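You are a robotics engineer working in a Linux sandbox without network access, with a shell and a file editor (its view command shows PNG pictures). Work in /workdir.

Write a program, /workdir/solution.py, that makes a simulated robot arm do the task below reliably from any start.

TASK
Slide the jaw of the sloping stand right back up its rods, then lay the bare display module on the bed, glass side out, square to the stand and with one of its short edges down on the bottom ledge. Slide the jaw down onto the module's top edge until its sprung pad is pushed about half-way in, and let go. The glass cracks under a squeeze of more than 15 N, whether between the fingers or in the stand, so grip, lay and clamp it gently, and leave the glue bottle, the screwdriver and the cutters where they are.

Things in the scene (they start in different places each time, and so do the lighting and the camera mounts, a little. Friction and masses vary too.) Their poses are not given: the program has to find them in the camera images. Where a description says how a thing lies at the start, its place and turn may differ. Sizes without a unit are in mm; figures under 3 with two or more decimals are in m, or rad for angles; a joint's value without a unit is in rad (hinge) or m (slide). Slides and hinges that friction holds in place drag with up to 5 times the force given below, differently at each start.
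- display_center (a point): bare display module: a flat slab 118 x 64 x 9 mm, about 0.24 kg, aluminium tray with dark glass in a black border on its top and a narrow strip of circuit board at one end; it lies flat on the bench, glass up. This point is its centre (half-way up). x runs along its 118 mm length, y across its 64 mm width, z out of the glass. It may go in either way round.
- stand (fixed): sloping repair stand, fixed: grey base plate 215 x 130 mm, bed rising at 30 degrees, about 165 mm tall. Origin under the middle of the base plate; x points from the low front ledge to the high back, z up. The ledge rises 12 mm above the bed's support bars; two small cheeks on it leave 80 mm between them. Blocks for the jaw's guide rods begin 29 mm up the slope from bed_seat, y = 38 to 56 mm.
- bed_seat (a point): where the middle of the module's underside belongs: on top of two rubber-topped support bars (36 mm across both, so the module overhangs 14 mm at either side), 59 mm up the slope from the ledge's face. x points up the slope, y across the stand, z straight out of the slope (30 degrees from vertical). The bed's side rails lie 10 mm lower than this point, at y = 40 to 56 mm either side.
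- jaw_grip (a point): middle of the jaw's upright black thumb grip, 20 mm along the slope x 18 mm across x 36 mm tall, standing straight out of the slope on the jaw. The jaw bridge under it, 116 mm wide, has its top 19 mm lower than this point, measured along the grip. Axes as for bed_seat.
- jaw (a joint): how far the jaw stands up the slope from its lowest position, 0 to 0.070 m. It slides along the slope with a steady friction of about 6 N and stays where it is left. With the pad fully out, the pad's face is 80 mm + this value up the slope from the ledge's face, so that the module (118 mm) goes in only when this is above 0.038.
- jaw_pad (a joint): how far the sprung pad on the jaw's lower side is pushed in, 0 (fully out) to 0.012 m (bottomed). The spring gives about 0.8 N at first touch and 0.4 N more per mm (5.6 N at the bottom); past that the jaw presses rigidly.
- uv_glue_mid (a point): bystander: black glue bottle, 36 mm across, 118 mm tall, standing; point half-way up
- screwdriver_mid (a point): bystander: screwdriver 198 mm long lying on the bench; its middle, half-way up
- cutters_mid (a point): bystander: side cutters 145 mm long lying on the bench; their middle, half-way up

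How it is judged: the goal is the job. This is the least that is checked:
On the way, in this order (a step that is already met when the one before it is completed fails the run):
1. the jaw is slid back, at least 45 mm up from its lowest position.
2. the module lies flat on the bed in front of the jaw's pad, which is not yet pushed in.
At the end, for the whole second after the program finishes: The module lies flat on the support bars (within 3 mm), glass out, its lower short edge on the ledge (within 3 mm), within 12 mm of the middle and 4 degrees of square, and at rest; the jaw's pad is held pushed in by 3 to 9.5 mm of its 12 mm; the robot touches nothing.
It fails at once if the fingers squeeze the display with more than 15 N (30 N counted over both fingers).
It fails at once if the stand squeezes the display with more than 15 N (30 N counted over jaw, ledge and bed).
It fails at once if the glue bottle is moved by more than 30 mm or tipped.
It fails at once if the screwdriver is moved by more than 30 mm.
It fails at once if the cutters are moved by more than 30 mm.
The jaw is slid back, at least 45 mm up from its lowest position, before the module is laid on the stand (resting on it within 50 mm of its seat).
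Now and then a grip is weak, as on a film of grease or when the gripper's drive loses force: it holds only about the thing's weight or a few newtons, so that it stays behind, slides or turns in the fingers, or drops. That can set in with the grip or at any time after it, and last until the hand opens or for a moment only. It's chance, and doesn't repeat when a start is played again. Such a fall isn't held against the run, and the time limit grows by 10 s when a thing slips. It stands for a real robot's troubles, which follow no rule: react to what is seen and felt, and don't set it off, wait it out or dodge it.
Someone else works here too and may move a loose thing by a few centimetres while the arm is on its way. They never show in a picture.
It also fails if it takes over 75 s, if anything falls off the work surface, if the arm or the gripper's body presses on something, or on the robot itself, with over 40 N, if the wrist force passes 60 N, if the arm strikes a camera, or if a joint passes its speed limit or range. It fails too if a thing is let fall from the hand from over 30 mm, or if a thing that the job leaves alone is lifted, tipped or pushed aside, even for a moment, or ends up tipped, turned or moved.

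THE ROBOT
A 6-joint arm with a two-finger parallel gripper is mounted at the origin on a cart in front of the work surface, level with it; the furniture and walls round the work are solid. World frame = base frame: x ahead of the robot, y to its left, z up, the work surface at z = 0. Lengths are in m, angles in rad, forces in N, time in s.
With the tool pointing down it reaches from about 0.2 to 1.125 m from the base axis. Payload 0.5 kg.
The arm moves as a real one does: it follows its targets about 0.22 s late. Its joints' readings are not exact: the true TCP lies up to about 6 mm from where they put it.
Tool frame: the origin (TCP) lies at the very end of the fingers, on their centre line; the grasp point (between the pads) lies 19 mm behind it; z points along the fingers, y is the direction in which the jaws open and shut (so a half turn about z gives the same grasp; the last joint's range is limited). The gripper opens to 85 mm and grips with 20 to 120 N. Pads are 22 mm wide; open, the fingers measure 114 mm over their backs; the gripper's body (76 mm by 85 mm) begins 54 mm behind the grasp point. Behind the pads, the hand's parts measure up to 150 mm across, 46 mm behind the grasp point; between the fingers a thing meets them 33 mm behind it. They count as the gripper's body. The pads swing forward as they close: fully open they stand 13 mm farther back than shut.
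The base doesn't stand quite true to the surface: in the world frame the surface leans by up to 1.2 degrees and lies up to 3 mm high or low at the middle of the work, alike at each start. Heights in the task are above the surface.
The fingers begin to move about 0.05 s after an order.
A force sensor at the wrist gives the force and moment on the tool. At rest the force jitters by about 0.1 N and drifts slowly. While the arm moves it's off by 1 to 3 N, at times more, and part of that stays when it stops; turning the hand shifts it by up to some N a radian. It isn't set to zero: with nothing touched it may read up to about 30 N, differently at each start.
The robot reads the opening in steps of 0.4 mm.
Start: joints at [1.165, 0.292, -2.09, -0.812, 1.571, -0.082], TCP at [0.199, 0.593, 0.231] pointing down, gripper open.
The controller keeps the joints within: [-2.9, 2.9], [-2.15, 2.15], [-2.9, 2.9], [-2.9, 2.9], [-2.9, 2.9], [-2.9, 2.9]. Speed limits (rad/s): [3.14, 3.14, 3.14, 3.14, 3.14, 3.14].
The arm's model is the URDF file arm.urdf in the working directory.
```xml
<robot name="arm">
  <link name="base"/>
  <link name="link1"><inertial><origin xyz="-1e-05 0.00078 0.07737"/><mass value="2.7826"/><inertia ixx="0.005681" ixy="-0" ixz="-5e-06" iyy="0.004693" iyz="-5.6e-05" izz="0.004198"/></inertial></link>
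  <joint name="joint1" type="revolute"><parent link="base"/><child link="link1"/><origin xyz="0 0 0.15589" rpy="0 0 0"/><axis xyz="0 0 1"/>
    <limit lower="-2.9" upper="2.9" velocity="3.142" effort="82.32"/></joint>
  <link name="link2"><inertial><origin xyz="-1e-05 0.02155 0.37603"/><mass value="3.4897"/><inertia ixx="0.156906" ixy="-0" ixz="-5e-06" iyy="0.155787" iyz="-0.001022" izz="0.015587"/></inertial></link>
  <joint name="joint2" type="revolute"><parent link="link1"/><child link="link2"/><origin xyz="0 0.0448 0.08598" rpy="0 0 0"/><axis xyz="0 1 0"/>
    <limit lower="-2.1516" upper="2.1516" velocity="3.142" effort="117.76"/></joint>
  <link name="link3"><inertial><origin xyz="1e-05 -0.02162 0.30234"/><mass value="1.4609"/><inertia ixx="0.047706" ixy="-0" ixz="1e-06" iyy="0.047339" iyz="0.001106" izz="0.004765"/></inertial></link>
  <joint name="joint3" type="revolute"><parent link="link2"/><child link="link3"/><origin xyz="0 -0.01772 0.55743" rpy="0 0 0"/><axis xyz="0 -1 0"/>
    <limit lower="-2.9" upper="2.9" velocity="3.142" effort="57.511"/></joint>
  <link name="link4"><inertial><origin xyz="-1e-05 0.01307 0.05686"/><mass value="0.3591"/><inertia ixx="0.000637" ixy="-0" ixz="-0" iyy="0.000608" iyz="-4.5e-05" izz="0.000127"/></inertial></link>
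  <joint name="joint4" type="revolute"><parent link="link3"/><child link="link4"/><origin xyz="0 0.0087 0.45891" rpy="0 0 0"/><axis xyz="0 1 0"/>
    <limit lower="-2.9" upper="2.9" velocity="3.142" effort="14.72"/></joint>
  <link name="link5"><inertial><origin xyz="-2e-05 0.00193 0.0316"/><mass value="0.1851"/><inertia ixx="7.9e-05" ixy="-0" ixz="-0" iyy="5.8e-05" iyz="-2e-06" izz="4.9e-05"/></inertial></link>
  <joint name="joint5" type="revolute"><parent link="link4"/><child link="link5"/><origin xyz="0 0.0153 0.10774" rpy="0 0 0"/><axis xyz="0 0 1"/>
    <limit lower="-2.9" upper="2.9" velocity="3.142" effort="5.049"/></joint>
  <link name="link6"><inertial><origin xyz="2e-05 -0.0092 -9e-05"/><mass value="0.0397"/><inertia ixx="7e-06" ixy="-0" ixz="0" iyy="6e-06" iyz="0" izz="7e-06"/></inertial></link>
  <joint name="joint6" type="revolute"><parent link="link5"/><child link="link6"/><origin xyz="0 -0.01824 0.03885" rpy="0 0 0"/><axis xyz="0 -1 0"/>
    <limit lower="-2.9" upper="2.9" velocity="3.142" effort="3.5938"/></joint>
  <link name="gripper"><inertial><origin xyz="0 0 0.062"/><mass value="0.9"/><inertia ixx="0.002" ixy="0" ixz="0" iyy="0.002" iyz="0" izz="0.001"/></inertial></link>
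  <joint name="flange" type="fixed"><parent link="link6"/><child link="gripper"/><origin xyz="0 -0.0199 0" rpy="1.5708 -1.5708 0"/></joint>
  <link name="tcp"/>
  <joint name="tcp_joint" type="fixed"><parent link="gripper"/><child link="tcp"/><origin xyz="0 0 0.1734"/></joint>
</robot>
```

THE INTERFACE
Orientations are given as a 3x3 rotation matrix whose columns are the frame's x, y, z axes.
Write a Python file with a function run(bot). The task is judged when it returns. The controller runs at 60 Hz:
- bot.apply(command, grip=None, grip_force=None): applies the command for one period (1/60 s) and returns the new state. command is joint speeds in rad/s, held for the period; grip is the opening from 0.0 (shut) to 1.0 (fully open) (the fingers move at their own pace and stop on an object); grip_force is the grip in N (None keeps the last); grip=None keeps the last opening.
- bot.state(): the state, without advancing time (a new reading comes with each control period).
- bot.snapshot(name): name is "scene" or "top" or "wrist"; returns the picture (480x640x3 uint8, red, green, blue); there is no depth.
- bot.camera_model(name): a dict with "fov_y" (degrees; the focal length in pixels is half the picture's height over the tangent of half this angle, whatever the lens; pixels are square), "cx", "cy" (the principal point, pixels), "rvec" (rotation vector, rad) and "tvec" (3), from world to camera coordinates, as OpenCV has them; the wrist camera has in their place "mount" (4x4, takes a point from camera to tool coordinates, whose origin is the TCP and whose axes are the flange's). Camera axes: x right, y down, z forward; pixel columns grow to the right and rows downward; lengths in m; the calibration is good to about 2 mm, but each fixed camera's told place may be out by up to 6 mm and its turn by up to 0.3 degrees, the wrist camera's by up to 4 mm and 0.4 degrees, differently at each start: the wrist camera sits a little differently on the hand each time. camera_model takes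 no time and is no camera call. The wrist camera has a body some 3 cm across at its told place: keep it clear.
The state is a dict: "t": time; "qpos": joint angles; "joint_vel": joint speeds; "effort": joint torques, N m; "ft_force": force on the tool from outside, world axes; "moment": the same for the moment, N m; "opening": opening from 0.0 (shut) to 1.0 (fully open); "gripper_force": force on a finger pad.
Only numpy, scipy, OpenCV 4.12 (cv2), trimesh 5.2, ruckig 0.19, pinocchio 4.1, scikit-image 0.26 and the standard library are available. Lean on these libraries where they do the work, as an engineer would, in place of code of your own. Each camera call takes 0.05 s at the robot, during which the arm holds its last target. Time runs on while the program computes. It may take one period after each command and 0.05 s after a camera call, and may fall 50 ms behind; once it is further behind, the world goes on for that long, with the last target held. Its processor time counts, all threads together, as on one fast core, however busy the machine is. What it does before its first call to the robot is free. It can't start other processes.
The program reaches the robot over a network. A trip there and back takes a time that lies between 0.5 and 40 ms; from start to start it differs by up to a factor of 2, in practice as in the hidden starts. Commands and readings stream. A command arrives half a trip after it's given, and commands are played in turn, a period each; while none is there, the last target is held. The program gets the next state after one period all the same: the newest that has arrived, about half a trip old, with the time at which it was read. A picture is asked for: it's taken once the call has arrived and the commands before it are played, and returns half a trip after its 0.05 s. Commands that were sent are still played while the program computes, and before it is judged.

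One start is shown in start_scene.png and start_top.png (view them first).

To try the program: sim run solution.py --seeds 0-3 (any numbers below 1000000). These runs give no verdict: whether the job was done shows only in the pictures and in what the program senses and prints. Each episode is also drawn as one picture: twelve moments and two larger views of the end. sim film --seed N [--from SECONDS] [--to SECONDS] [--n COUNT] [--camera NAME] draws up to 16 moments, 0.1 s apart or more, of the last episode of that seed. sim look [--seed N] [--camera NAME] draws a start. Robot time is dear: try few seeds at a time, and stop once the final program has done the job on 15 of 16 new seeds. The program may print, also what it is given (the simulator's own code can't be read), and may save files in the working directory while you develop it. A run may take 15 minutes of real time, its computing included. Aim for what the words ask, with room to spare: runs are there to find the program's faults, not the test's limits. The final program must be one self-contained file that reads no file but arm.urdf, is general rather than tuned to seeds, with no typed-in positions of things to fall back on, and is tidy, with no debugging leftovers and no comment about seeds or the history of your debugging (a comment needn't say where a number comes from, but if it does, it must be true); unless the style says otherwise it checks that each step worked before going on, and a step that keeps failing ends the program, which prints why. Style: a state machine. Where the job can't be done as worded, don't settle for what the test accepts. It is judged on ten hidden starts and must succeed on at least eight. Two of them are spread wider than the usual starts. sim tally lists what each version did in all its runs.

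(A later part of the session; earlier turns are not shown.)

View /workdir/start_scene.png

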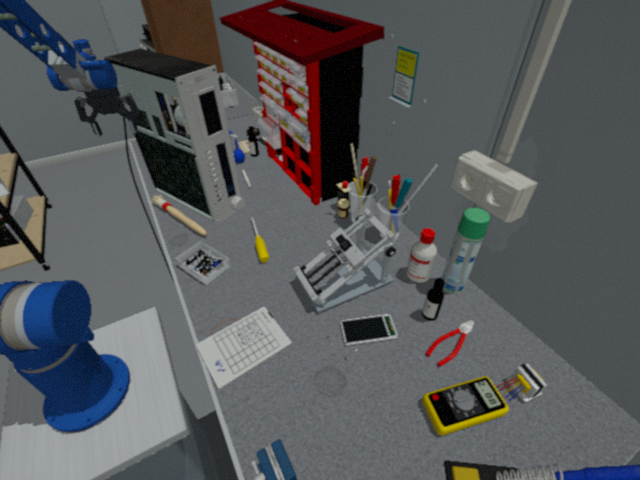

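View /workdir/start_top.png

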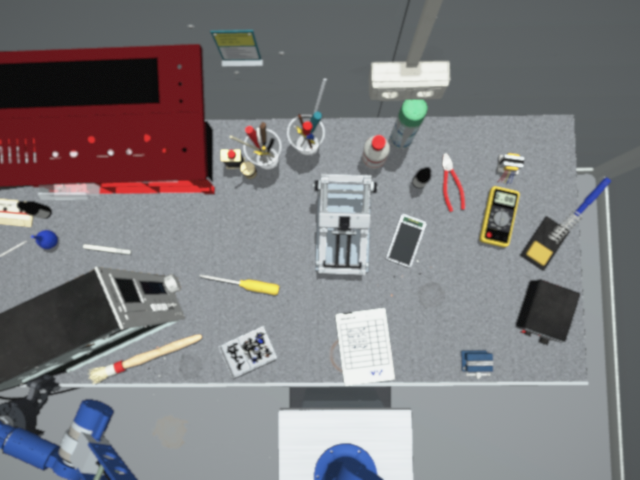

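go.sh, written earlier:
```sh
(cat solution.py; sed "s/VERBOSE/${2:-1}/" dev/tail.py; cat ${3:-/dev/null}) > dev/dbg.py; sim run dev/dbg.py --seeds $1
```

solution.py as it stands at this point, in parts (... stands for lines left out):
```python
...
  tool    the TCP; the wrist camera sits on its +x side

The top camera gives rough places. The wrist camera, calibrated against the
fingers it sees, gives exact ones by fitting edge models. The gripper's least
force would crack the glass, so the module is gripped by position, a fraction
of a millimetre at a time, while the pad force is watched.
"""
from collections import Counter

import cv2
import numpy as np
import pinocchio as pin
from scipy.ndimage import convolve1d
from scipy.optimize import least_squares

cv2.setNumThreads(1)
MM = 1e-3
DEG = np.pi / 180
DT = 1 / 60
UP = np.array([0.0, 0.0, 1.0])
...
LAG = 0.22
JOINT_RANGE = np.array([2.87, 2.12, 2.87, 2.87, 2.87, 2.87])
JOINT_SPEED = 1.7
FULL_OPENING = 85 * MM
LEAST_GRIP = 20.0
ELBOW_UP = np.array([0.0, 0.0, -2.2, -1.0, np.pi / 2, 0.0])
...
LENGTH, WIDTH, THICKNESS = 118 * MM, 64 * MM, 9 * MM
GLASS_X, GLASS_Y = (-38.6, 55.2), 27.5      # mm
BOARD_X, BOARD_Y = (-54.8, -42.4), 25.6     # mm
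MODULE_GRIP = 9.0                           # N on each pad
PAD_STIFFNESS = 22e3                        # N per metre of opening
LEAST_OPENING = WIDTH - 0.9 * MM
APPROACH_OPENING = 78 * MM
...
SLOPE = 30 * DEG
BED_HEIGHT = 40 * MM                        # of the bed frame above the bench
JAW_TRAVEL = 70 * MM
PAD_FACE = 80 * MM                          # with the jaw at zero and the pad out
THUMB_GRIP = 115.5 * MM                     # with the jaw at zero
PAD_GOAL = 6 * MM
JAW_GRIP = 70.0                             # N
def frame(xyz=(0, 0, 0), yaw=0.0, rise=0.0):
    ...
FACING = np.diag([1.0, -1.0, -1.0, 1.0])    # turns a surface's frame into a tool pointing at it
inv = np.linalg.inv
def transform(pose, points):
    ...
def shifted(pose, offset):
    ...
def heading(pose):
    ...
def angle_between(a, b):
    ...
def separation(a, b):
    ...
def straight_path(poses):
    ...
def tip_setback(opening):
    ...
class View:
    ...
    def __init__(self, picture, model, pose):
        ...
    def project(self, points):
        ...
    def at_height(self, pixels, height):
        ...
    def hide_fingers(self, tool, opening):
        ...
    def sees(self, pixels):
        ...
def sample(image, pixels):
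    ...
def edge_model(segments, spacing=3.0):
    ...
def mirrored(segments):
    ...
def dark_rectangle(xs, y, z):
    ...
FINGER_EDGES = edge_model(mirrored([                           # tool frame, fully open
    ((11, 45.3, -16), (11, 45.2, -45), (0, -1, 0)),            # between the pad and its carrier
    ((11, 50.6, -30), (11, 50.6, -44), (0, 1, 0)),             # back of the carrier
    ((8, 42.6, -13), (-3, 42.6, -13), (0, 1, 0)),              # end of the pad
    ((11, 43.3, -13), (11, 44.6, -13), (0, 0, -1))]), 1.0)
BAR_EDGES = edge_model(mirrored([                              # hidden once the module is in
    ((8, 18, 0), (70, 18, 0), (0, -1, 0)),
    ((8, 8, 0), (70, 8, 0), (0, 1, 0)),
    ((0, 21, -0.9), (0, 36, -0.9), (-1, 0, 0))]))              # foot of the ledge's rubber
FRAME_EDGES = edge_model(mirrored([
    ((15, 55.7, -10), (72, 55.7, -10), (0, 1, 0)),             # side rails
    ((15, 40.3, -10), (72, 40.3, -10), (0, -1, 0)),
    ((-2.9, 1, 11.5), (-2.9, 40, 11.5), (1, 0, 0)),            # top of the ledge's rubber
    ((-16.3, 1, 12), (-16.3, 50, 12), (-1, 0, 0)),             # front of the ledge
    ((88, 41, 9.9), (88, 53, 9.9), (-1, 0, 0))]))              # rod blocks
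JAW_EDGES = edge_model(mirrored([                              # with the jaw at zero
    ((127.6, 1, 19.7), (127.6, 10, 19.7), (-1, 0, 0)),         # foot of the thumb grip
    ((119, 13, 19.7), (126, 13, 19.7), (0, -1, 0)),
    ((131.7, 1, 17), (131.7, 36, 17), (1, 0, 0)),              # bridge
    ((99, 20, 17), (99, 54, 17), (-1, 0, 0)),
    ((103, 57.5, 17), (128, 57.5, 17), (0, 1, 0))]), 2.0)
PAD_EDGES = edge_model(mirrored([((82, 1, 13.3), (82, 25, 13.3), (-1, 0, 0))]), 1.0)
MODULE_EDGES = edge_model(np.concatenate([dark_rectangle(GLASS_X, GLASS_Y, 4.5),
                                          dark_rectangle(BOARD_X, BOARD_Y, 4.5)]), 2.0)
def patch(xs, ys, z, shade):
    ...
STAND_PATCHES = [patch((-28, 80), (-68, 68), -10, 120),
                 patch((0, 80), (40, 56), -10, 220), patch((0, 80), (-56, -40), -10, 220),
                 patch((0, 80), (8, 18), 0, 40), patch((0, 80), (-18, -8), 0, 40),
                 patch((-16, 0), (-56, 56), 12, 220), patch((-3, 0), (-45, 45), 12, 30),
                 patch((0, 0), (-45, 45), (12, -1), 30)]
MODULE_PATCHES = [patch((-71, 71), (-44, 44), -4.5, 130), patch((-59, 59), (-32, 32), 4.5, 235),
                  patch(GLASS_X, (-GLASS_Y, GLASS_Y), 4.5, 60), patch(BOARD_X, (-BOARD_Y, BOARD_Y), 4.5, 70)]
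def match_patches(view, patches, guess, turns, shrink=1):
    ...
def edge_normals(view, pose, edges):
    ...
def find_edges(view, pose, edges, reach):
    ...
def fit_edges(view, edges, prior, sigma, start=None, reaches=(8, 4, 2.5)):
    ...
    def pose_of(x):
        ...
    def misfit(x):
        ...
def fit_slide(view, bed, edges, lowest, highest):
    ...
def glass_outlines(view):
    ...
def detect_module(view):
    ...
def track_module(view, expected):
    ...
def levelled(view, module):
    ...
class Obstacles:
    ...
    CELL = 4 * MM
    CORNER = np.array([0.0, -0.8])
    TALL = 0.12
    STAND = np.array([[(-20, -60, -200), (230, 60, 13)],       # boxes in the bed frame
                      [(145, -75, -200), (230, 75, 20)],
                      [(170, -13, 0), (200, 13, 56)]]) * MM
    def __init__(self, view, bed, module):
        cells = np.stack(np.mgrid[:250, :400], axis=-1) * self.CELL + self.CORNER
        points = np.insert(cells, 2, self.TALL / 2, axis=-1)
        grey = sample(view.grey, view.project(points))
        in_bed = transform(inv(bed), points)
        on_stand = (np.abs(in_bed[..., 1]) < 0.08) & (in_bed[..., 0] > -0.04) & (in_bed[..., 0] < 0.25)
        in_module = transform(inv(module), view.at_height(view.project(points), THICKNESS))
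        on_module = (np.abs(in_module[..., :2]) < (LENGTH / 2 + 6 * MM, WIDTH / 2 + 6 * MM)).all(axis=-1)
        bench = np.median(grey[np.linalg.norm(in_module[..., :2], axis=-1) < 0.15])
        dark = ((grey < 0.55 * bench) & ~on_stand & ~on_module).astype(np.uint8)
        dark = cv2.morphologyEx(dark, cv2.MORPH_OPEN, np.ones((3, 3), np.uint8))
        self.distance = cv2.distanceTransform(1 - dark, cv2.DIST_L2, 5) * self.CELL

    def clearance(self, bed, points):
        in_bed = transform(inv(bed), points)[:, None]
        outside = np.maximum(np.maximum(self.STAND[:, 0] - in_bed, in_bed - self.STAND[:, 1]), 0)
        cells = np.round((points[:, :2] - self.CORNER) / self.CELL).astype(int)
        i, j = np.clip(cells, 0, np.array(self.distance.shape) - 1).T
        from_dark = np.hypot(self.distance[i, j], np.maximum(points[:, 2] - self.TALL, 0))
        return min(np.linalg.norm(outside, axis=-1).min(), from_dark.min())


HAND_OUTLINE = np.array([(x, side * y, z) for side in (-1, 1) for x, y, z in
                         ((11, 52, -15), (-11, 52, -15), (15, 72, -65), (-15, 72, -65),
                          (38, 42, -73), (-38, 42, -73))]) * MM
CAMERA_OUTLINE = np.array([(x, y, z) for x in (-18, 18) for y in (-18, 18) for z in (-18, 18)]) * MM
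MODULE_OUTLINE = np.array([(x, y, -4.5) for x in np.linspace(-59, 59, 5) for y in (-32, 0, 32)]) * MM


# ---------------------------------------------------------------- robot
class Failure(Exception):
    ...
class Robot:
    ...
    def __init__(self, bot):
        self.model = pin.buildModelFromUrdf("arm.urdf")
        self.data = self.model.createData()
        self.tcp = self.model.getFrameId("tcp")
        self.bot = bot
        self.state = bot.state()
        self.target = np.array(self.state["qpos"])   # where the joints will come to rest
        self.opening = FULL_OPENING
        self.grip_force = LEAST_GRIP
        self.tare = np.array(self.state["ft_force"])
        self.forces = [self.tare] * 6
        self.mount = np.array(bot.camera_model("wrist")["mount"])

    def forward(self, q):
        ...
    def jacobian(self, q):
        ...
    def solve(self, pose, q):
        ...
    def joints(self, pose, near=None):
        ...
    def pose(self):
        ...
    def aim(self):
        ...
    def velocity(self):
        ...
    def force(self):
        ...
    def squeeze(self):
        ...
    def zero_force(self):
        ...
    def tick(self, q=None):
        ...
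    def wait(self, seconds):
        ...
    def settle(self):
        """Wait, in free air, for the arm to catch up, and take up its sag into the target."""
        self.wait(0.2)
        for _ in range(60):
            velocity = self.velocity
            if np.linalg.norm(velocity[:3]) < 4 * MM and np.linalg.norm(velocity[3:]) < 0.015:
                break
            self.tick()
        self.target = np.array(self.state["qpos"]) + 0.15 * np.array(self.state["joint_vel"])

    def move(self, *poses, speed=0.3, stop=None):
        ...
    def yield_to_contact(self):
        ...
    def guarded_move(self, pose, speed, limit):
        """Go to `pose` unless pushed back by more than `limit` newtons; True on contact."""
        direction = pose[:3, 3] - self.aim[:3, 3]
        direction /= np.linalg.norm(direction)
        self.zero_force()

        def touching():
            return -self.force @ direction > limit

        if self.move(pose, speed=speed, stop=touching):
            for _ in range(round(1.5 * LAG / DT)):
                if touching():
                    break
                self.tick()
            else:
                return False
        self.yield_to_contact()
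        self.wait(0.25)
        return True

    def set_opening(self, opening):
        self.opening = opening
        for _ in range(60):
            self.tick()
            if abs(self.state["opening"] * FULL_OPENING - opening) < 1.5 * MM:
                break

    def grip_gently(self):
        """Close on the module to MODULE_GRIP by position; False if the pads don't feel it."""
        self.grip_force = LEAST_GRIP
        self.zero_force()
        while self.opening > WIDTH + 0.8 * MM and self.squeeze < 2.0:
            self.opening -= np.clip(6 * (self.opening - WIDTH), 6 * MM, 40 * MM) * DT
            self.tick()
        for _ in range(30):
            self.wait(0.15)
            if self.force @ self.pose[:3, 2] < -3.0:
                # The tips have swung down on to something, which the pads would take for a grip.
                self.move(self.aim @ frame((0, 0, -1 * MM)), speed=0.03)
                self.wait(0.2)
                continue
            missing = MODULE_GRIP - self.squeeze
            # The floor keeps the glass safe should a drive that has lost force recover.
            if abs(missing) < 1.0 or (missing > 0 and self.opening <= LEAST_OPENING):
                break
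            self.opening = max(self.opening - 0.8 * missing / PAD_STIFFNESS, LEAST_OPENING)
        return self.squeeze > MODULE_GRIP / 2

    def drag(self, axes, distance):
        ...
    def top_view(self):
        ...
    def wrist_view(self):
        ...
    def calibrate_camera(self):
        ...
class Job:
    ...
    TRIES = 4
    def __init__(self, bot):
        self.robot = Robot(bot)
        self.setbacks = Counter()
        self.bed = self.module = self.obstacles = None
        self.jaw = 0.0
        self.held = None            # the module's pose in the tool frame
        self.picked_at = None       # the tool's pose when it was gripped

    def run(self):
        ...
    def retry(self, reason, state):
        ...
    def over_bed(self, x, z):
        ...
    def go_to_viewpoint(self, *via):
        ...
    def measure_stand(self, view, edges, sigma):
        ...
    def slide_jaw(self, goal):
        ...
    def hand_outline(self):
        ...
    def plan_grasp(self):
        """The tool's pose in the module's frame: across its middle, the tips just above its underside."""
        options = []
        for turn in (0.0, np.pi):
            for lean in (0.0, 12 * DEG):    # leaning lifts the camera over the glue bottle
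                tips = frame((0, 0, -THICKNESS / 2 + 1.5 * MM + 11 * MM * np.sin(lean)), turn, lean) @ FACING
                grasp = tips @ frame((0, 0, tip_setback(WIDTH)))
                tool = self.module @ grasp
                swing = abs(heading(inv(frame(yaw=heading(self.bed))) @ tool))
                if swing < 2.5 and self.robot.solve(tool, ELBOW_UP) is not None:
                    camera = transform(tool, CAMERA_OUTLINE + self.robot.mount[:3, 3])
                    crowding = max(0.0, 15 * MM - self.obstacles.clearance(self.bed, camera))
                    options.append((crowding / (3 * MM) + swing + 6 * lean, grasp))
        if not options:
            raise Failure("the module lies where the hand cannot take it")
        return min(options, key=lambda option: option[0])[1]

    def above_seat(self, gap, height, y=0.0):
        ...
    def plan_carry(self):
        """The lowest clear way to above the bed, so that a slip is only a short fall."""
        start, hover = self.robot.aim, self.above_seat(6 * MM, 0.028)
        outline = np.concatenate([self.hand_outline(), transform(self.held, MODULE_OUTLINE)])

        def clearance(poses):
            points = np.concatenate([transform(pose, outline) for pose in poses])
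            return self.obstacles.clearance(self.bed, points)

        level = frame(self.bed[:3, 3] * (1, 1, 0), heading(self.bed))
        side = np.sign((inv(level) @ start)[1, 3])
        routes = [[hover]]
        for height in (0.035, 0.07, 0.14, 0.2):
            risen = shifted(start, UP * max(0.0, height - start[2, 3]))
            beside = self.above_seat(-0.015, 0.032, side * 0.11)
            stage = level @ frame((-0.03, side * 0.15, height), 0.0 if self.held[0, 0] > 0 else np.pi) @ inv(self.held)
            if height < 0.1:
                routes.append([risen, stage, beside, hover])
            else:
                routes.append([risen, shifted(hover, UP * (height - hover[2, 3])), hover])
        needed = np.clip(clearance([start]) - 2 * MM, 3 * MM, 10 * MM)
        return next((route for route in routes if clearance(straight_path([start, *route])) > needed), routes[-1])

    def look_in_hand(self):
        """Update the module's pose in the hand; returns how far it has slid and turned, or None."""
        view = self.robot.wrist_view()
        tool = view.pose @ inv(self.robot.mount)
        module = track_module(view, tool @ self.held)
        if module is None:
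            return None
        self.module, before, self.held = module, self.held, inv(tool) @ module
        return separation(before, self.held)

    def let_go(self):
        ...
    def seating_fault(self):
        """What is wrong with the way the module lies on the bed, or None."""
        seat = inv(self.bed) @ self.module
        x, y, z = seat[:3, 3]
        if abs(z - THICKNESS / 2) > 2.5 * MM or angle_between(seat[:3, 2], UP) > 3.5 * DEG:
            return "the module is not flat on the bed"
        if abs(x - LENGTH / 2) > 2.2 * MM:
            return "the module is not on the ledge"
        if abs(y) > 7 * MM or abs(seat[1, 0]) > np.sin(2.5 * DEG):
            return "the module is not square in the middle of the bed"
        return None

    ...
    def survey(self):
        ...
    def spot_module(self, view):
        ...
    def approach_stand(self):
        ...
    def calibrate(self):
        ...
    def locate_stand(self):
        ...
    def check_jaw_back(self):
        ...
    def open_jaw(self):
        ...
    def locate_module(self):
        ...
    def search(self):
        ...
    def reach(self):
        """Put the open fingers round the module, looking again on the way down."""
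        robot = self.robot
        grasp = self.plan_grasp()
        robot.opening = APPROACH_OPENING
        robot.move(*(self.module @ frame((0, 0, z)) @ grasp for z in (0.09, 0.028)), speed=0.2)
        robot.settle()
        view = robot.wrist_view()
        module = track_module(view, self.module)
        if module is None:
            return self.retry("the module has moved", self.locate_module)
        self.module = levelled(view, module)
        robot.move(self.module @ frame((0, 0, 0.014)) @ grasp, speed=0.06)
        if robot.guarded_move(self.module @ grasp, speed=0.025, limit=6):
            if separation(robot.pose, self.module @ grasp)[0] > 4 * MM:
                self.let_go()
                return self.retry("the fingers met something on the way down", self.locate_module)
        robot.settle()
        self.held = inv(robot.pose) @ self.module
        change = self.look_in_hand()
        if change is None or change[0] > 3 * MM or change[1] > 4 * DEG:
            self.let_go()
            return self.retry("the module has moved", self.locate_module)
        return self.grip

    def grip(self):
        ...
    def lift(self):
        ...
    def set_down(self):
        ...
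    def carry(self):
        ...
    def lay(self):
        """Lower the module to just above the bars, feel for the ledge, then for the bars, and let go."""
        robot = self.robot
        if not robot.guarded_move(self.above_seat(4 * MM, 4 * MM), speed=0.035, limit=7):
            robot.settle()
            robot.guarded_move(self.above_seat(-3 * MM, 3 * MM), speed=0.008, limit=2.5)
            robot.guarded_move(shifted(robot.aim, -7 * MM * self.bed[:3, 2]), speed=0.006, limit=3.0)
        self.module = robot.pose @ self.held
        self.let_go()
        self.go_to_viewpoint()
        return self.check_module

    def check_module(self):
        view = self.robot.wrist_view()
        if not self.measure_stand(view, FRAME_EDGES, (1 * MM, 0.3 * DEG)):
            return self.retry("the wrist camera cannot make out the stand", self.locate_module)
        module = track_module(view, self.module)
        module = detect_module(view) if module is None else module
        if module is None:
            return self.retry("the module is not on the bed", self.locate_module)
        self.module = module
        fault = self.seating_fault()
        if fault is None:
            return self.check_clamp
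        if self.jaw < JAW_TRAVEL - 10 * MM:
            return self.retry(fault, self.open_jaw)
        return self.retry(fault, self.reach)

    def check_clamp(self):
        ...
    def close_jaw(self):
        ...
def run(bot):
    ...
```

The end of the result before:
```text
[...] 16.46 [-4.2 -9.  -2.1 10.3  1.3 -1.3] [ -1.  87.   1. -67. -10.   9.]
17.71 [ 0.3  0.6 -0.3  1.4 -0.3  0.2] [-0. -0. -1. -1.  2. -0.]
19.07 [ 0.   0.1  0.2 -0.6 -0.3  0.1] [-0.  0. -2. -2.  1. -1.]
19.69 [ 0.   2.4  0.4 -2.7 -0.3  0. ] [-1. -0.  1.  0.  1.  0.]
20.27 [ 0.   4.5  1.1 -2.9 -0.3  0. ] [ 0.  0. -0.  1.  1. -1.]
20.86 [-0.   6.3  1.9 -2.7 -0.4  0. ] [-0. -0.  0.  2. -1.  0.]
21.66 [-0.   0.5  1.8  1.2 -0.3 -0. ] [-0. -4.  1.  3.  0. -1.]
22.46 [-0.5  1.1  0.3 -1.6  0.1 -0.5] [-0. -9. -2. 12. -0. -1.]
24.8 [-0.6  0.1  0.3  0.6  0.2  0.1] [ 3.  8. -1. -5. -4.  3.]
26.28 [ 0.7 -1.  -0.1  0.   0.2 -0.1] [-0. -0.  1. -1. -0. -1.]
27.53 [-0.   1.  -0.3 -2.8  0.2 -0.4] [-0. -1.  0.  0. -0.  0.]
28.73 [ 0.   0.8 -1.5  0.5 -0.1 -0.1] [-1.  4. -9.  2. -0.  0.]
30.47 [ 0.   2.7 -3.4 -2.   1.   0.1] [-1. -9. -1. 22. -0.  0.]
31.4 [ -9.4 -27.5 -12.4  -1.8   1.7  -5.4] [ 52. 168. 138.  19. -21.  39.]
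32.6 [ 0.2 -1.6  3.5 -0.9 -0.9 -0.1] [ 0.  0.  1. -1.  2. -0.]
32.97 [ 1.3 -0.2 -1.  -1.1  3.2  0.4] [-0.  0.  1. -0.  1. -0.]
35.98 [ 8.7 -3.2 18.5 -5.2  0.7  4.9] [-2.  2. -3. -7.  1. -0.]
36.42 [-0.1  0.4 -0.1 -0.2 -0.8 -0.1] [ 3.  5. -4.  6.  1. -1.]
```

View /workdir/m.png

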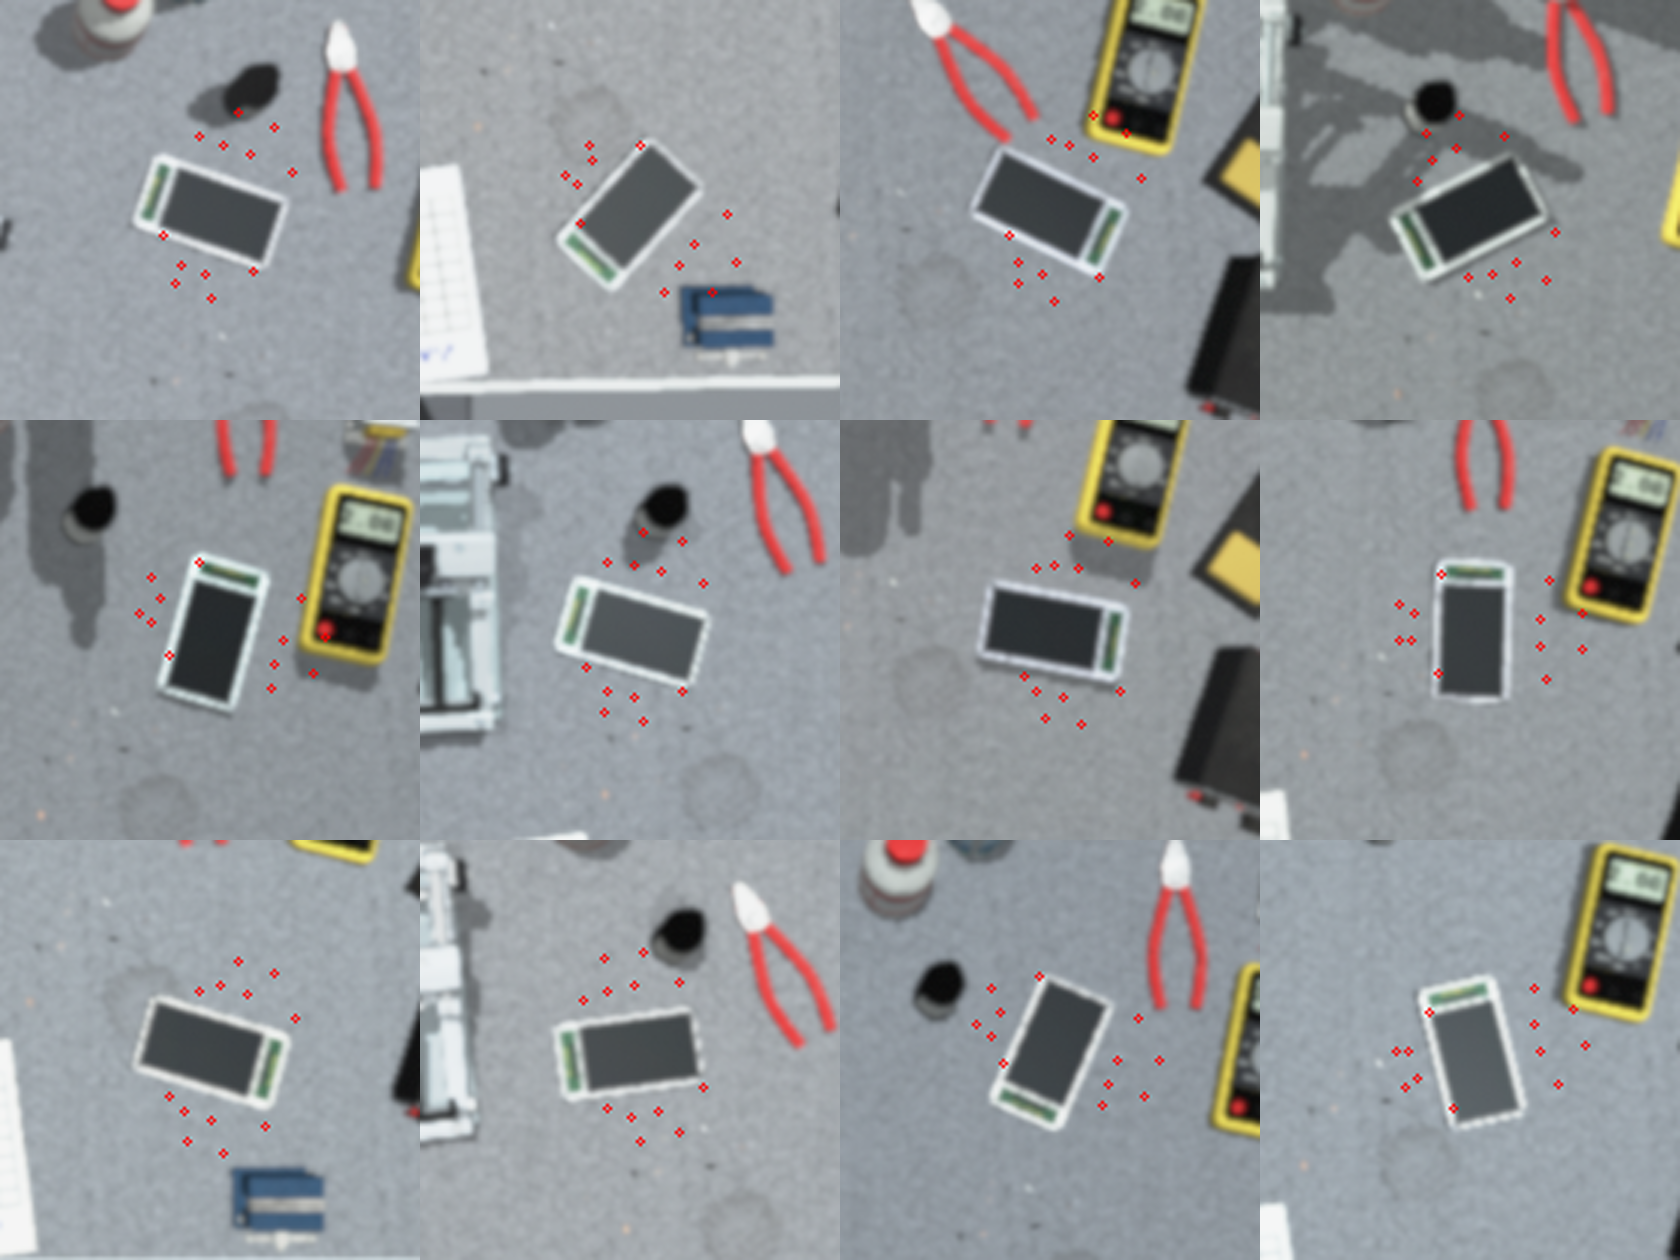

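```bash
cd /workdir; cat > dev/ed.py <<'E'
s=open('solution.py').read()
def R(a,b):
    global s
    assert s.count(a)==1,(s.count(a),a)
    s=s.replace(a,b)
def between(a,b,new):
    global s
    i=s.index(a);j=s.index(b,i);s=s[:i]+new+s[j:]
def save():open('solution.py','w').write(s)
E
cat dev/ed.py - > dev/e1.py <<'E'
R("""        self.opening = FULL_OPENING
        self.grip_force = LEAST_GRIP
""","""        self.rest_errors = []
        self.opening = FULL_OPENING
        self.grip_force = LEAST_GRIP
""")
R("and take up its sag into the target","and take up its usual error into the target")
R("""        self.target = np.array(self.state["qpos"]) + 0.15 * np.array(self.state["joint_vel"])
""","""        self.rest_errors.append(self.state["qpos"] + 0.15 * np.array(self.state["joint_vel"]) - self.target)
        usual = np.median(self.rest_errors, axis=0)
        self.target = self.target + usual
        self.rest_errors = [error - usual for error in self.rest_errors]
""")
between('        """Go to `pose` unless pushed','        if self.move(pose, speed=speed, stop=touching)','''        """Go to `pose` unless the force on the hand changes by `limit` newtons; True on contact."""
        self.zero_force()

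        def touching():
            return np.linalg.norm(self.force) > limit

''')
between("        while self.opening > WIDTH + 0.8","            missing = MODULE","""        while self.opening > WIDTH and self.squeeze < 2.0:
            self.opening -= np.clip(5 * (self.opening - WIDTH), 4 * MM, 40 * MM) * DT
            self.tick()
        for _ in range(20):
            self.wait(0.15)
            if self.tips_press():
                return False
""")
R("""    def grip_gently(self):
""",'''    def tips_press(self):
        """The tips swing forward as they close; a pad reads the push on its tip as half as much grip."""
        return -self.force @ self.pose[:3, 2] > 2.0 + 1.1 * self.squeeze

    def grip_gently(self):
''')
R("""            self.let_go()
            return self.retry("the fingers did not get a hold", self.locate_module)
""","""            if robot.tips_press():
                self.tip_gap += 1.2 * MM
            self.let_go()
            return self.retry("the fingers did not get a hold", self.locate_module)
""")
R("""        self.jaw = 0.0
""","""        self.jaw = 0.0
        self.tip_gap = 1.5 * MM     # of the finger tips above the module's underside
""")
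between("        options = []\n","        if not options:","""        options = []
        # Leaning the hand, or gripping off centre, keeps the camera and the linkage off a neighbour.
        for turn, lean, offset in product((0.0, np.pi), np.array([0, 12, -12, -20]) * DEG, (0, 0.008, -0.01, -0.018)):
            height = self.tip_gap - THICKNESS / 2 + 10 * MM * abs(np.sin(lean))
            grasp = frame(yaw=turn) @ frame((offset, 0, height), rise=lean) @ FACING @ frame((0, 0, tip_setback(WIDTH)))
            tool = self.module @ grasp
            swing = abs(heading(inv(frame(yaw=heading(self.bed))) @ tool))
            room = self.obstacles.clearance(self.bed, transform(tool, self.hand_outline()))
            crowding = np.maximum(12 * MM - room, 0).sum() / (2 * MM)
            if swing < 2.5:
                options.append((crowding + swing + 8 * abs(lean) + 120 * abs(offset), grasp))
        for _, grasp in sorted(options, key=lambda option: option[0]):
            needed = (self.module @ grasp, self.bed @ frame((LENGTH / 2, 0, 0.03), np.pi * (grasp[0, 0] < 0)) @ grasp)
            if all(self.robot.solve(pose, ELBOW_UP) is not None for pose in needed):
                return grasp
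""")
R("""        if not options:
            raise Failure("the module lies where the hand cannot take it")
        return min(options, key=lambda option: option[0])[1]
""","""        raise Failure("the module lies where the hand cannot take it")
""")
R("from collections import Counter\n","from collections import Counter\nfrom itertools import product\n")
between("        self.distance = cv2.distanceTransform","HAND_OUTLINE =",'''        outside, inside = (cv2.distanceTransform(mask, cv2.DIST_L2, 5) for mask in (1 - dark, dark))
        self.distance = (outside - inside) * self.CELL
        self.rough_bed = bed

    def clearance(self, bed, points):
        """The least distance of `points` from the stand, and from the dark things."""
        in_bed = transform(inv(bed), points)[:, None]
        from_stand = np.maximum(np.maximum(self.STAND[:, 0] - in_bed, in_bed - self.STAND[:, 1]), 0)
        # The top camera misplaces the other things as it does the stand.
        error = transform(self.rough_bed, STAND_PATCHES[0][0]) - transform(bed, STAND_PATCHES[0][0])
        cells = np.round((points[:, :2] + error.mean(axis=0)[:2] - self.CORNER) / self.CELL).astype(int)
        i, j = np.clip(cells, 0, np.array(self.distance.shape) - 1).T
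        from_dark = np.maximum(self.distance[i, j], points[:, 2] - self.TALL)
        return np.array([np.linalg.norm(from_stand, axis=-1).min(), from_dark.min()])


''')
R("""                         ((11, 52, -15), (-11, 52, -15), (15, 72, -65), (-15, 72, -65),
""","""                         ((11, 50, -15), (-11, 50, -15), (15, 72, -65), (0, 72, -65), (-15, 72, -65),
""")
between("        needed = np.clip(clearance([start])","    def look_in_hand","""        needed = np.clip(clearance([start]) - 3 * MM, (2 * MM, -1), 10 * MM)
        clear = (route for route in routes if (clearance(straight_path([start, *route])) >= needed).all())
        return next(clear, routes[-1])

""")
R("speed=0.008, limit=2.5)","speed=0.008, limit=2.0)")
R("speed=0.006, limit=3.0)","speed=0.006, limit=3.5)")
R("""        if fault is None:
            return self.check_clamp
""","""        if fault is None:
            self.pad, _ = fit_slide(view, self.bed, PAD_EDGES, self.jaw - 14 * MM, self.jaw + 2 * MM)
            print('pad direct', (self.jaw - self.pad) / MM)
            return self.check_clamp
""")
R("abs(z - THICKNESS / 2) > 2.5 * MM","abs(z - THICKNESS / 2) > 4 * MM")
save()
E
python dev/e1.py; bash dev/go.sh 2-5 | grep -v "fit 126"
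```

```text
seed 2: ran (39.43 s, 0.48 s of it while the program computed)
  peaks (forces smoothed over 0.04 s; joint_speed as a share of its limit): {'wrist_N': 20.99, 'joint_speed': 0.47}; upsets: ['display was moved 19 mm at 14.0 s']
  printed:
      0.0 s  survey
      0.0 s  approach_stand
      3.0 s  calibrate
      3.0 s  locate_stand
                fit 264 [483.19 159.99  38.81  -1.31 -29.84 -12.95] 0.94
      4.6 s  check_jaw_back
                fit 264 [483.69 160.75  39.8   -1.28 -29.72 -13.1 ] 0.95
                slide 13.2 0.98
                fit 302 [483.69 160.77  39.84  -1.15 -29.57 -13.16] 0.96
                slide 13.0 0.98
             jaw at 13.0 mm
      4.7 s  open_jaw
                guard False to goal [-0.08  0.16 -0.27 -0.02 -0.03  0.01] F [-0.12  0.67 -0.64] seat 
     12.6 s  check_jaw_back
                fit 264 [483.68 160.71  39.9   -1.23 -29.74 -13.12] 0.95
                slide 69.6 0.98
                fit 302 [483.71 160.75  39.94  -1.11 -30.06 -13.16] 0.94
                slide 69.6 0.98
             jaw at 69.6 mm
     12.7 s  locate_module
                fit 204 [ 506.73 -228.89    1.65    1.78    5.66 -135.61] 0.66
                fit 204 [ 508.06 -228.94   -7.38   13.12  -33.64 -138.41] 0.35
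                fit 204 [ 506.71 -228.84    1.59    0.81    5.47 -135.7 ] 0.69
     15.1 s  reach
                fit 204 [ 507.29 -228.12    2.51    1.87    4.03 -135.22] 0.48
                fit 204 [ 509.79 -225.42    3.49    0.88   -0.24 -136.21] 0.89
                fit 204 [ 509.8  -225.4     3.59    0.61   -0.17 -136.22] 0.88
                guard False to goal [ 0.02 -0.22  0.09  0.05 -0.01 -0.  ] F [-0.41  0.07 -0.15] seat 
                fit 204 [ 509.92 -225.45    3.62    0.91   -0.81 -136.22] 0.84
                held [   0.01   -0.26    9.31    0.33   -0.63 -180.  ] 0.0 78.0
     18.5 s  grip
             gripping with 8.4 N
     19.9 s  lift
                fit 204 [ 509.76 -225.25    3.67    0.82   -0.88 -136.24] 0.82
                held [  0.01   0.26   9.19   0.16  -0.71 179.98] 8.4 63.3
                fit 204 [ 509.99 -224.64   25.31    0.89   -0.81 -136.23] 0.72
                held [  0.03   0.26   9.11   0.27  -0.63 179.97] 8.5 63.3
     21.0 s  carry
                route [np.float64(0.035), np.float64(0.026), np.float64(0.088), np.float64(0.093)]
                fit 204 [522.26 151.8  100.32   0.76  30.01 166.85] 0.84
                held [  0.01   0.24   9.22  -0.11  -0.62 179.99] 8.5 63.3
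     24.4 s  lay
                guard False to goal [-0.15 -0.12 -0.07  0.   -0.02 -0.01] F [ 0.03  0.05 -0.26] seat [  62.85    0.12    8.57   -0.     -0.02 -179.99]
                guard True to goal [ 3.36  0.95  0.18 -0.12  0.27  0.1 ] F [4.27 1.96 0.35] seat [ 59.32  -0.93   7.36   0.12   0.28 179.9 ]
                guard True to goal [ 0.03 -0.08 -6.55 -0.05  0.11 -0.02] F [ 5.91  1.17 -1.69] seat [ 59.27  -0.89   6.79   0.13   0.27 179.9 ]
     30.1 s  check_module
                fit 162 [483.88 160.89  39.94  -1.18 -30.07 -13.17] 0.94
                slide 69.6 0.94
                fit 200 [483.89 160.9   40.    -1.13 -30.09 -13.19] 0.94
                slide 69.6 0.95
                fit 204 [529.87 147.79  74.42   1.3   30.36 166.87] 1.0
                SEAT [  58.58   -2.39    5.79    0.15    0.26 -179.96]
                slide 70.1 1.0
    pad direct -0.5000000000004168
     30.1 s  check_clamp
             jaw at 69.6 mm
     30.1 s  close_jaw
                guard False to goal [-0.14 -0.06 -0.25 -0.01 -0.03 -0.01] F [-1.05 -0.7   0.03] seat [184.97   0.3   35.46  -0.11  -0.65 179.99]
     38.0 s  check_module
                fit 162 [483.69 160.83  39.95  -1.16 -30.08 -13.2 ] 0.94
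                slide 32.5 0.98
                fit 200 [483.64 160.79  39.86  -1.13 -29.75 -13.2 ] 0.94
                slide 32.4 1.0
                fit 204 [529.63 147.72  74.28   1.33  30.5  166.88] 1.0
                SEAT [  58.55   -2.34    6.14    0.15    0.75 -179.94]
                slide 31.9 0.96
    pad direct 0.5000000000000837
     38.1 s  check_clamp
             jaw at 32.4 mm
    done: the pad is pushed in by 5.6 mm
    data/run_70228.pkl
    minq3 -2.667435260964696 max gentle 8.698615282773972
seed 3: ran (48.13 s, 0.42 s of it while the program computed)
  peaks (forces smoothed over 0.04 s; joint_speed as a share of its limit): {'wrist_N': 19.88, 'joint_speed': 0.54}; upsets: ['display was moved 25 mm at 3.1 s']
  printed:
      0.0 s  survey
      0.0 s  approach_stand
      3.2 s  calibrate
      3.2 s  locate_stand
                fit 264 [475.54  16.24  38.52  -1.62 -28.54   2.94] 0.83
      4.7 s  check_jaw_back
                fit 264 [476.17  17.38  39.83  -1.28 -28.81   2.66] 0.92
                slide 2.5 0.98
                fit 302 [476.27  17.45  40.24  -1.16 -29.08   2.6 ] 0.94
                slide 2.5 0.98
             jaw at 2.5 mm
      4.8 s  open_jaw
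                guard False to goal [-0.32 -0.09 -0.24  0.06 -0.06  0.01] F [-0.68 -0.31 -0.15] seat 
     13.0 s  check_jaw_back
                fit 264 [476.13  17.34  39.87  -1.15 -28.89   2.55] 0.92
                slide 70.6 0.88
                fit 302 [476.32  17.37  40.58  -1.23 -29.51   2.63] 0.93
                slide 70.2 0.97
             jaw at 70.2 mm
     13.0 s  locate_module
                fit 204 [ 449.57 -143.95   -7.8    -2.04  -25.92 -130.55] 0.55
                fit 204 [ 450.44 -142.55    2.76    0.64    0.13 -129.68] 0.97
                fit 204 [ 450.4  -142.56    2.58    0.04    0.   -129.69] 0.96
     15.0 s  reach
                fit 204 [ 450.5  -141.44    2.59    0.78   -0.35 -129.63] 0.85
                fit 204 [ 450.51 -141.43    2.6     0.76   -0.33 -129.63] 0.84
                guard False to goal [-0.41 -1.55  0.2   0.15 -0.04  0.01] F [ 0.15 -0.3  -0.65] seat 
                fit 204 [ 450.63 -141.45    2.51    1.43   -0.92 -129.69] 0.73
                held [  0.13  -0.46   9.15   0.71  -0.58 179.95] 0.0 78.0
     18.6 s  grip
             gripping with 8.4 N
     20.0 s  lift
                fit 204 [ 450.55 -141.37    2.43    2.     -0.7  -129.65] 0.7
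                fit 204 [ 450.53 -141.38    2.42    2.     -0.73 -129.65] 0.71
                held [ -0.     0.29   8.91   1.19  -0.4  180.  ] 8.4 63.29
                fit 204 [ 449.92 -141.16   24.04    2.09   -0.72 -129.7 ] 0.69
                fit 204 [ 449.93 -141.16   24.02    2.06   -0.7  -129.69] 0.7
                held False 8.6 63.29
             the module slipped as it was lifted
     21.1 s  set_down
                guard False to goal [ 0.37 -0.4  -0.05  0.03 -0.   -0.01] F [-0.21 -0.17 -1.09] seat [ -47.57 -156.46  -20.24  -21.66  -19.06 -127.77]
     23.3 s  locate_module
                fit 204 [ 449.9  -142.07    2.95    1.14    0.22 -129.52] 0.98
                fit 204 [ 450.54 -144.1    -5.85   11.82  -32.5  -134.58] 0.61
                fit 204 [ 449.88 -142.05    2.93    0.19    0.13 -129.57] 0.98
     24.8 s  reach
                fit 204 [ 450.29 -140.98    2.58    0.98   -0.31 -129.58] 0.85
                fit 204 [ 450.3  -140.95    2.62    0.86   -0.26 -129.58] 0.85
                guard False to goal [-0.26 -1.18  0.07  0.11 -0.02 -0.01] F [ 0.04 -0.07  0.16] seat [ -48.89 -155.8   -19.68  -21.7   -18.99 -127.73]
                fit 204 [ 450.5  -140.9     2.54    1.35   -0.84 -129.63] 0.74
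                held [  0.17  -0.41   9.07   0.52  -0.58 179.95] 0.0 78.0
     28.4 s  grip
             gripping with 8.4 N
     29.8 s  lift
                fit 204 [ 450.41 -140.85    2.56    1.34   -0.89 -129.62] 0.72
                held [  0.05   0.29   8.96   0.42  -0.63 179.96] 8.4 63.29
                fit 204 [ 450.08 -140.69   24.15    1.28   -0.81 -129.69] 0.69
                fit 204 [ 450.08 -140.69   24.14    1.29   -0.83 -129.69] 0.71
                held [  0.06   0.28   8.89   0.41  -0.56 179.95] 8.5 63.29
     30.9 s  carry
                route [np.float64(0.035), np.float64(0.026), np.float64(0.088), np.float64(0.093)]
                fit 204 [ 516.55   19.56  101.12    0.74   29.34 -177.44] 0.82
                held [ -0.09   0.27   9.    -0.06  -0.75 179.93] 8.6 63.29
     33.6 s  lay
                guard False to goal [-0.13 -0.03 -0.15  0.01 -0.03  0.  ] F [-0.11 -0.31  0.2 ] seat [ 62.87   0.02   8.65  -0.01  -0.03 180.  ]
                guard True to goal [ 4.86 -0.17 -0.03 -0.04  0.36 -0.01] F [4.5  0.57 0.06] seat [  60.8     0.18    7.59    0.04    0.36 -179.99]
                guard True to goal [ 0.07  0.02 -6.41 -0.01  0.08 -0.  ] F [ 4.94  0.24 -1.77] seat [  60.76    0.17    6.96    0.03    0.33 -179.99]
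     39.1 s  check_module
                fit 162 [476.5   17.25  40.37  -1.22 -29.02   2.62] 0.86
                slide 70.4 0.89
                fit 200 [476.67  17.29  40.94  -1.22 -29.53   2.63] 0.9
                slide 70.0 0.92
                fit 204 [ 524.8    18.79   75.77    1.24   30.03 -177.37] 1.0
                SEAT [ 59.06  -0.85   6.55   0.02   0.5  179.99]
                slide 70.4 1.0
    pad direct -0.4000000000004139
     39.2 s  check_clamp
             jaw at 70.0 mm
     39.2 s  close_jaw
                guard False to goal [-0.22 -0.03 -0.25  0.01 -0.04  0.  ] F [-0.47  0.06  0.01] seat [185.19   0.3   35.26  -0.07  -0.79 179.93]
     46.7 s  check_module
                fit 162 [476.14  17.33  40.41  -1.22 -29.09   2.62] 0.87
                slide 32.1 0.95
                fit 200 [476.16  17.32  40.52  -1.16 -29.18   2.6 ] 0.93
                slide 32.1 0.95
                fit 204 [ 524.41   18.85   75.62    1.32   30.   -177.37] 1.0
                SEAT [  59.25   -0.8     7.1     0.15    0.82 -179.99]
                slide 32.2 1.0
    pad direct -0.0999999999999196
     46.8 s  check_clamp
             jaw at 32.1 mm
    done: the pad is pushed in by 5.9 mm
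    data/run_59810.pkl
    minq3 -2.621529604195422 max gentle 8.737224340438843
seed 4: ran (38.08 s, 0.42 s of it while the program computed)
  peaks (forces smoothed over 0.04 s; joint_speed as a share of its limit): {'wrist_N': 20.09, 'joint_speed': 0.45}
  printed:
      0.0 s  survey
      0.0 s  approach_stand
      3.2 s  calibrate
      3.2 s  locate_stand
                fit 264 [517.96  54.5   38.58  -1.94 -29.25 -12.97] 0.95
      4.7 s  check_jaw_back
                fit 264 [518.72  55.5   40.05  -1.58 -29.04 -13.28] 0.89
                slide 13.6 0.98
                fit 302 [518.8   55.54  40.39  -1.36 -29.27 -13.38] 0.9
                slide 13.7 0.98
             jaw at 13.7 mm
      4.8 s  open_jaw
                guard False to goal [-0.23  0.15 -0.25 -0.02 -0.05  0.01] F [ 0.36  0.06 -0.22] seat 
     12.6 s  check_jaw_back
                fit 264 [518.75  55.5   40.27  -1.41 -29.11 -13.4 ] 0.88
                slide 70.3 0.98
                fit 302 [518.87  55.49  40.71  -1.4  -29.71 -13.35] 0.89
                slide 70.0 1.0
             jaw at 70.0 mm
     12.7 s  locate_module
                fit 204 [ 555.12 -184.61    3.01    0.99    1.    108.32] 1.0
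                fit 204 [ 552.53 -183.92   -7.06   13.54  -28.75  103.4 ] 0.59
                fit 204 [ 555.13 -184.58    2.86    0.21    0.85  108.3 ] 1.0
     14.6 s  reach
                fit 204 [ 557.21 -184.35    3.26    0.82    1.01  108.35] 0.86
                fit 204 [ 557.21 -184.34    3.23    0.72    0.98  108.34] 0.87
                guard False to goal [-0.39 -0.08  0.09 -0.03 -0.02 -0.02] F [ 0.01 -0.48  0.05] seat 
                fit 204 [ 557.8  -184.21    3.37    1.11    0.52  108.3 ] 0.71
                held [  0.43   0.47   9.45   0.37  -0.45 179.95] 0.0 78.0
     17.8 s  grip
             gripping with 8.4 N
     19.2 s  lift
                fit 204 [ 557.72 -184.35    3.24    1.46    0.66  108.31] 0.7
                held [  0.45   0.22   9.22   0.76  -0.33 179.94] 8.4 63.3
                fit 204 [ 559.16 -184.97   25.29    1.5     0.69  108.33] 0.74
                held [  0.45   0.24   9.23   0.85  -0.35 179.96] 8.6 63.3
     20.3 s  carry
                route [np.float64(0.035), np.float64(0.026), np.float64(0.088), np.float64(0.093)]
                fit 204 [557.71  46.45 100.65   1.22  29.55 166.62] 0.8
                held [  0.36   0.24   9.23   0.64  -0.43 179.94] 8.6 63.3
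     23.1 s  lay
                guard False to goal [-0.37 -0.42 -0.06  0.02 -0.04 -0.04] F [-0.02 -0.11 -0.25] seat [  62.64    0.42    8.56   -0.02   -0.04 -179.96]
                guard True to goal [4.31 0.75 0.05 0.   0.29 0.12] F [ 3.92 -0.87 -0.11] seat [ 60.27  -0.75   7.48  -0.     0.29 179.88]
                guard True to goal [ 0.05 -0.06 -6.39 -0.01  0.07  0.03] F [ 4.37 -0.2  -5.51] seat [ 60.23  -0.71   6.84   0.02   0.27 179.89]
     28.8 s  check_module
                fit 162 [518.92  55.45  40.53  -1.38 -29.1  -13.38] 0.95
                slide 70.2 0.98
                fit 200 [519.04  55.46  40.9   -1.4  -29.72 -13.34] 0.94
                slide 69.9 1.0
                fit 204 [565.25  42.36  75.87   1.46  30.36 166.7 ] 1.0
                SEAT [  59.01   -2.25    6.53    0.04    0.64 -179.98]
                slide 70.2 1.0
    pad direct -0.30000000000041105
     28.9 s  check_clamp
             jaw at 69.9 mm
     28.9 s  close_jaw
                guard False to goal [-0.24 -0.05 -0.22 -0.01 -0.04 -0.01] F [-0.77  0.42 -0.47] seat [185.52   0.29  35.44   0.65  -0.48 179.95]
     36.6 s  check_module
                fit 162 [518.75  55.46  40.62  -1.38 -29.17 -13.37] 0.94
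                slide 32.0 0.99
                fit 200 [518.8   55.45  40.71  -1.34 -29.31 -13.39] 0.95
                slide 32.0 0.99
                fit 204 [565.06  42.35  75.72   1.41  30.35 166.68] 1.0
                SEAT [  59.03   -2.2     6.97    0.03    1.04 -179.96]
                slide 32.0 0.96
    pad direct 8.326672684688674e-14
     36.7 s  check_clamp
             jaw at 32.0 mm
    done: the pad is pushed in by 6.0 mm
    data/run_62253.pkl
    minq3 -2.593067103118476 max gentle 9.18296366930008
seed 5: ran (38.93 s, 0.44 s of it while the program computed)
  peaks (forces smoothed over 0.04 s; joint_speed as a share of its limit): {'wrist_N': 20.96, 'joint_speed': 0.48}
  printed:
      0.0 s  survey
      0.0 s  approach_stand
      3.1 s  calibrate
      3.1 s  locate_stand
                fit 264 [471.87  50.08  39.13  -1.56 -29.35  -6.78] 0.96
      4.6 s  check_jaw_back
                fit 264 [472.4   50.96  40.17  -1.38 -29.26  -6.94] 0.96
                slide 1.5 0.99
                fit 302 [472.41  51.04  40.25  -1.09 -29.27  -7.14] 0.96
                slide 1.4 1.0
             jaw at 1.4 mm
      4.7 s  open_jaw
                guard False to goal [-0.31  0.25 -0.28 -0.03 -0.06  0.02] F [-0.51 -0.1  -0.48] seat 
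     13.1 s  check_jaw_back
                fit 264 [472.36  50.89  40.25  -1.38 -29.23  -6.95] 0.96
                slide 70.0 0.91
                fit 302 [472.46  50.97  40.47  -1.16 -29.73  -7.09] 0.96
                slide 69.9 1.0
             jaw at 69.9 mm
     13.1 s  locate_module
                fit 204 [ 334.95 -228.37  -11.08    4.21   57.88  -42.17] 0.56
                fit 204 [ 336.29 -232.71   -6.92   -4.75  -20.52  -41.24] 0.6
                fit 204 [ 345.04 -239.1     2.52   -0.84   -0.98  -44.43] 1.0
                fit 204 [ 345.03 -239.11    2.5    -1.01   -0.99  -44.41] 1.0
                fit 204 [ 345.07 -239.1     2.51   -0.26   -0.87  -44.45] 1.0
     15.3 s  reach
                fit 204 [ 346.6  -238.63    2.15   -1.02   -0.53  -44.33] 1.0
                fit 204 [ 346.6  -238.65    2.18   -0.98   -0.54  -44.34] 1.0
                guard False to goal [-0.15 -0.1   0.01 -0.01 -0.03 -0.  ] F [-0.09 -0.47  0.55] seat 
                fit 204 [ 347.22 -238.7     2.34   -1.07   -0.56  -44.32] 1.0
                held [ -7.51   0.29   5.72  -0.09 -12.03   0.01] 0.0 78.0
     19.0 s  grip
             gripping with 8.3 N
     20.4 s  lift
                fit 204 [ 347.23 -238.73    2.34   -1.1    -0.57  -44.31] 0.99
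                held [ -7.51   0.25   5.71  -0.12 -12.02   0.02] 8.3 63.28
                fit 204 [ 347.27 -238.79   23.97   -1.09   -0.79  -44.31] 1.0
                held [ -7.47   0.25   5.64  -0.11 -12.24   0.02] 8.4 63.28
     21.4 s  carry
                route [np.float64(0.035), np.float64(0.028), np.float64(0.093), np.float64(0.098)]
                fit 204 [512.48  46.02 102.61  -1.08 -29.82  -7.07] 0.91
                held [ -7.46   0.25   5.77  -0.03 -12.18   0.01] 8.4 63.28
     24.2 s  lay
                guard False to goal [-0.47 -1.37 -0.15  0.04 -0.03 -0.14] F [-0.02 -0.37 -0.14] seat [62.57  1.35  8.75  0.07  0.03  0.13]
                guard True to goal [ 4.46  0.21 -1.02  0.04  0.31  0.01] F [ 3.74 -0.68 -1.07] seat [60.54 -0.21  7.53  0.04 -0.31 -0.02]
                guard True to goal [-1.32 -0.03 -6.   -0.01  0.05 -0.  ] F [ 3.85 -0.57 -2.72] seat [60.5  -0.18  6.67  0.02 -0.26 -0.01]
     29.6 s  check_module
                fit 162 [472.46  50.85  40.48  -1.14 -29.44  -7.08] 0.97
                slide 70.0 1.0
                fit 200 [472.53  50.88  40.69  -1.13 -29.75  -7.1 ] 0.98
                slide 69.8 0.99
                fit 204 [520.35  43.83  75.84  -1.19 -30.32  -7.07] 1.0
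                SEAT [59.39 -1.21  6.51 -0.05 -0.57  0.01]
                slide 70.2 1.0
    pad direct -0.4000000000004139
     29.6 s  check_clamp
             jaw at 69.8 mm
     29.6 s  close_jaw
                guard False to goal [-0.29  0.05 -0.17 -0.01 -0.05 -0.  ] F [-0.12  0.55  0.82] seat [177.56   0.2   31.94  -0.04 -12.13   0.02]
     37.5 s  check_module
                fit 162 [472.36  50.89  40.51  -1.12 -29.43  -7.1 ] 0.98
                slide 32.2 1.0
                fit 200 [472.36  50.9   40.53  -1.08 -29.39  -7.14] 0.98
                slide 32.2 1.0
                fit 204 [520.17  43.86  75.72  -1.1  -30.33  -7.04] 1.0
                SEAT [59.37 -1.18  6.93  0.03 -0.94  0.06]
                slide 32.7 1.0
    pad direct -0.4999999999999172
     37.5 s  check_clamp
             jaw at 32.2 mm
    done: the pad is pushed in by 5.8 mm
    data/run_61087.pkl
    minq3 -2.6677155828466548 max gentle 8.79345953464508
seed 2 drawn, picture: /workdir/pics/film_9_2.png
seed 3 drawn, picture: /workdir/pics/film_9_3.png
seed 4 drawn, picture: /workdir/pics/film_9_4.png
seed 5 drawn, picture: /workdir/pics/film_9_5.png
4 run
```

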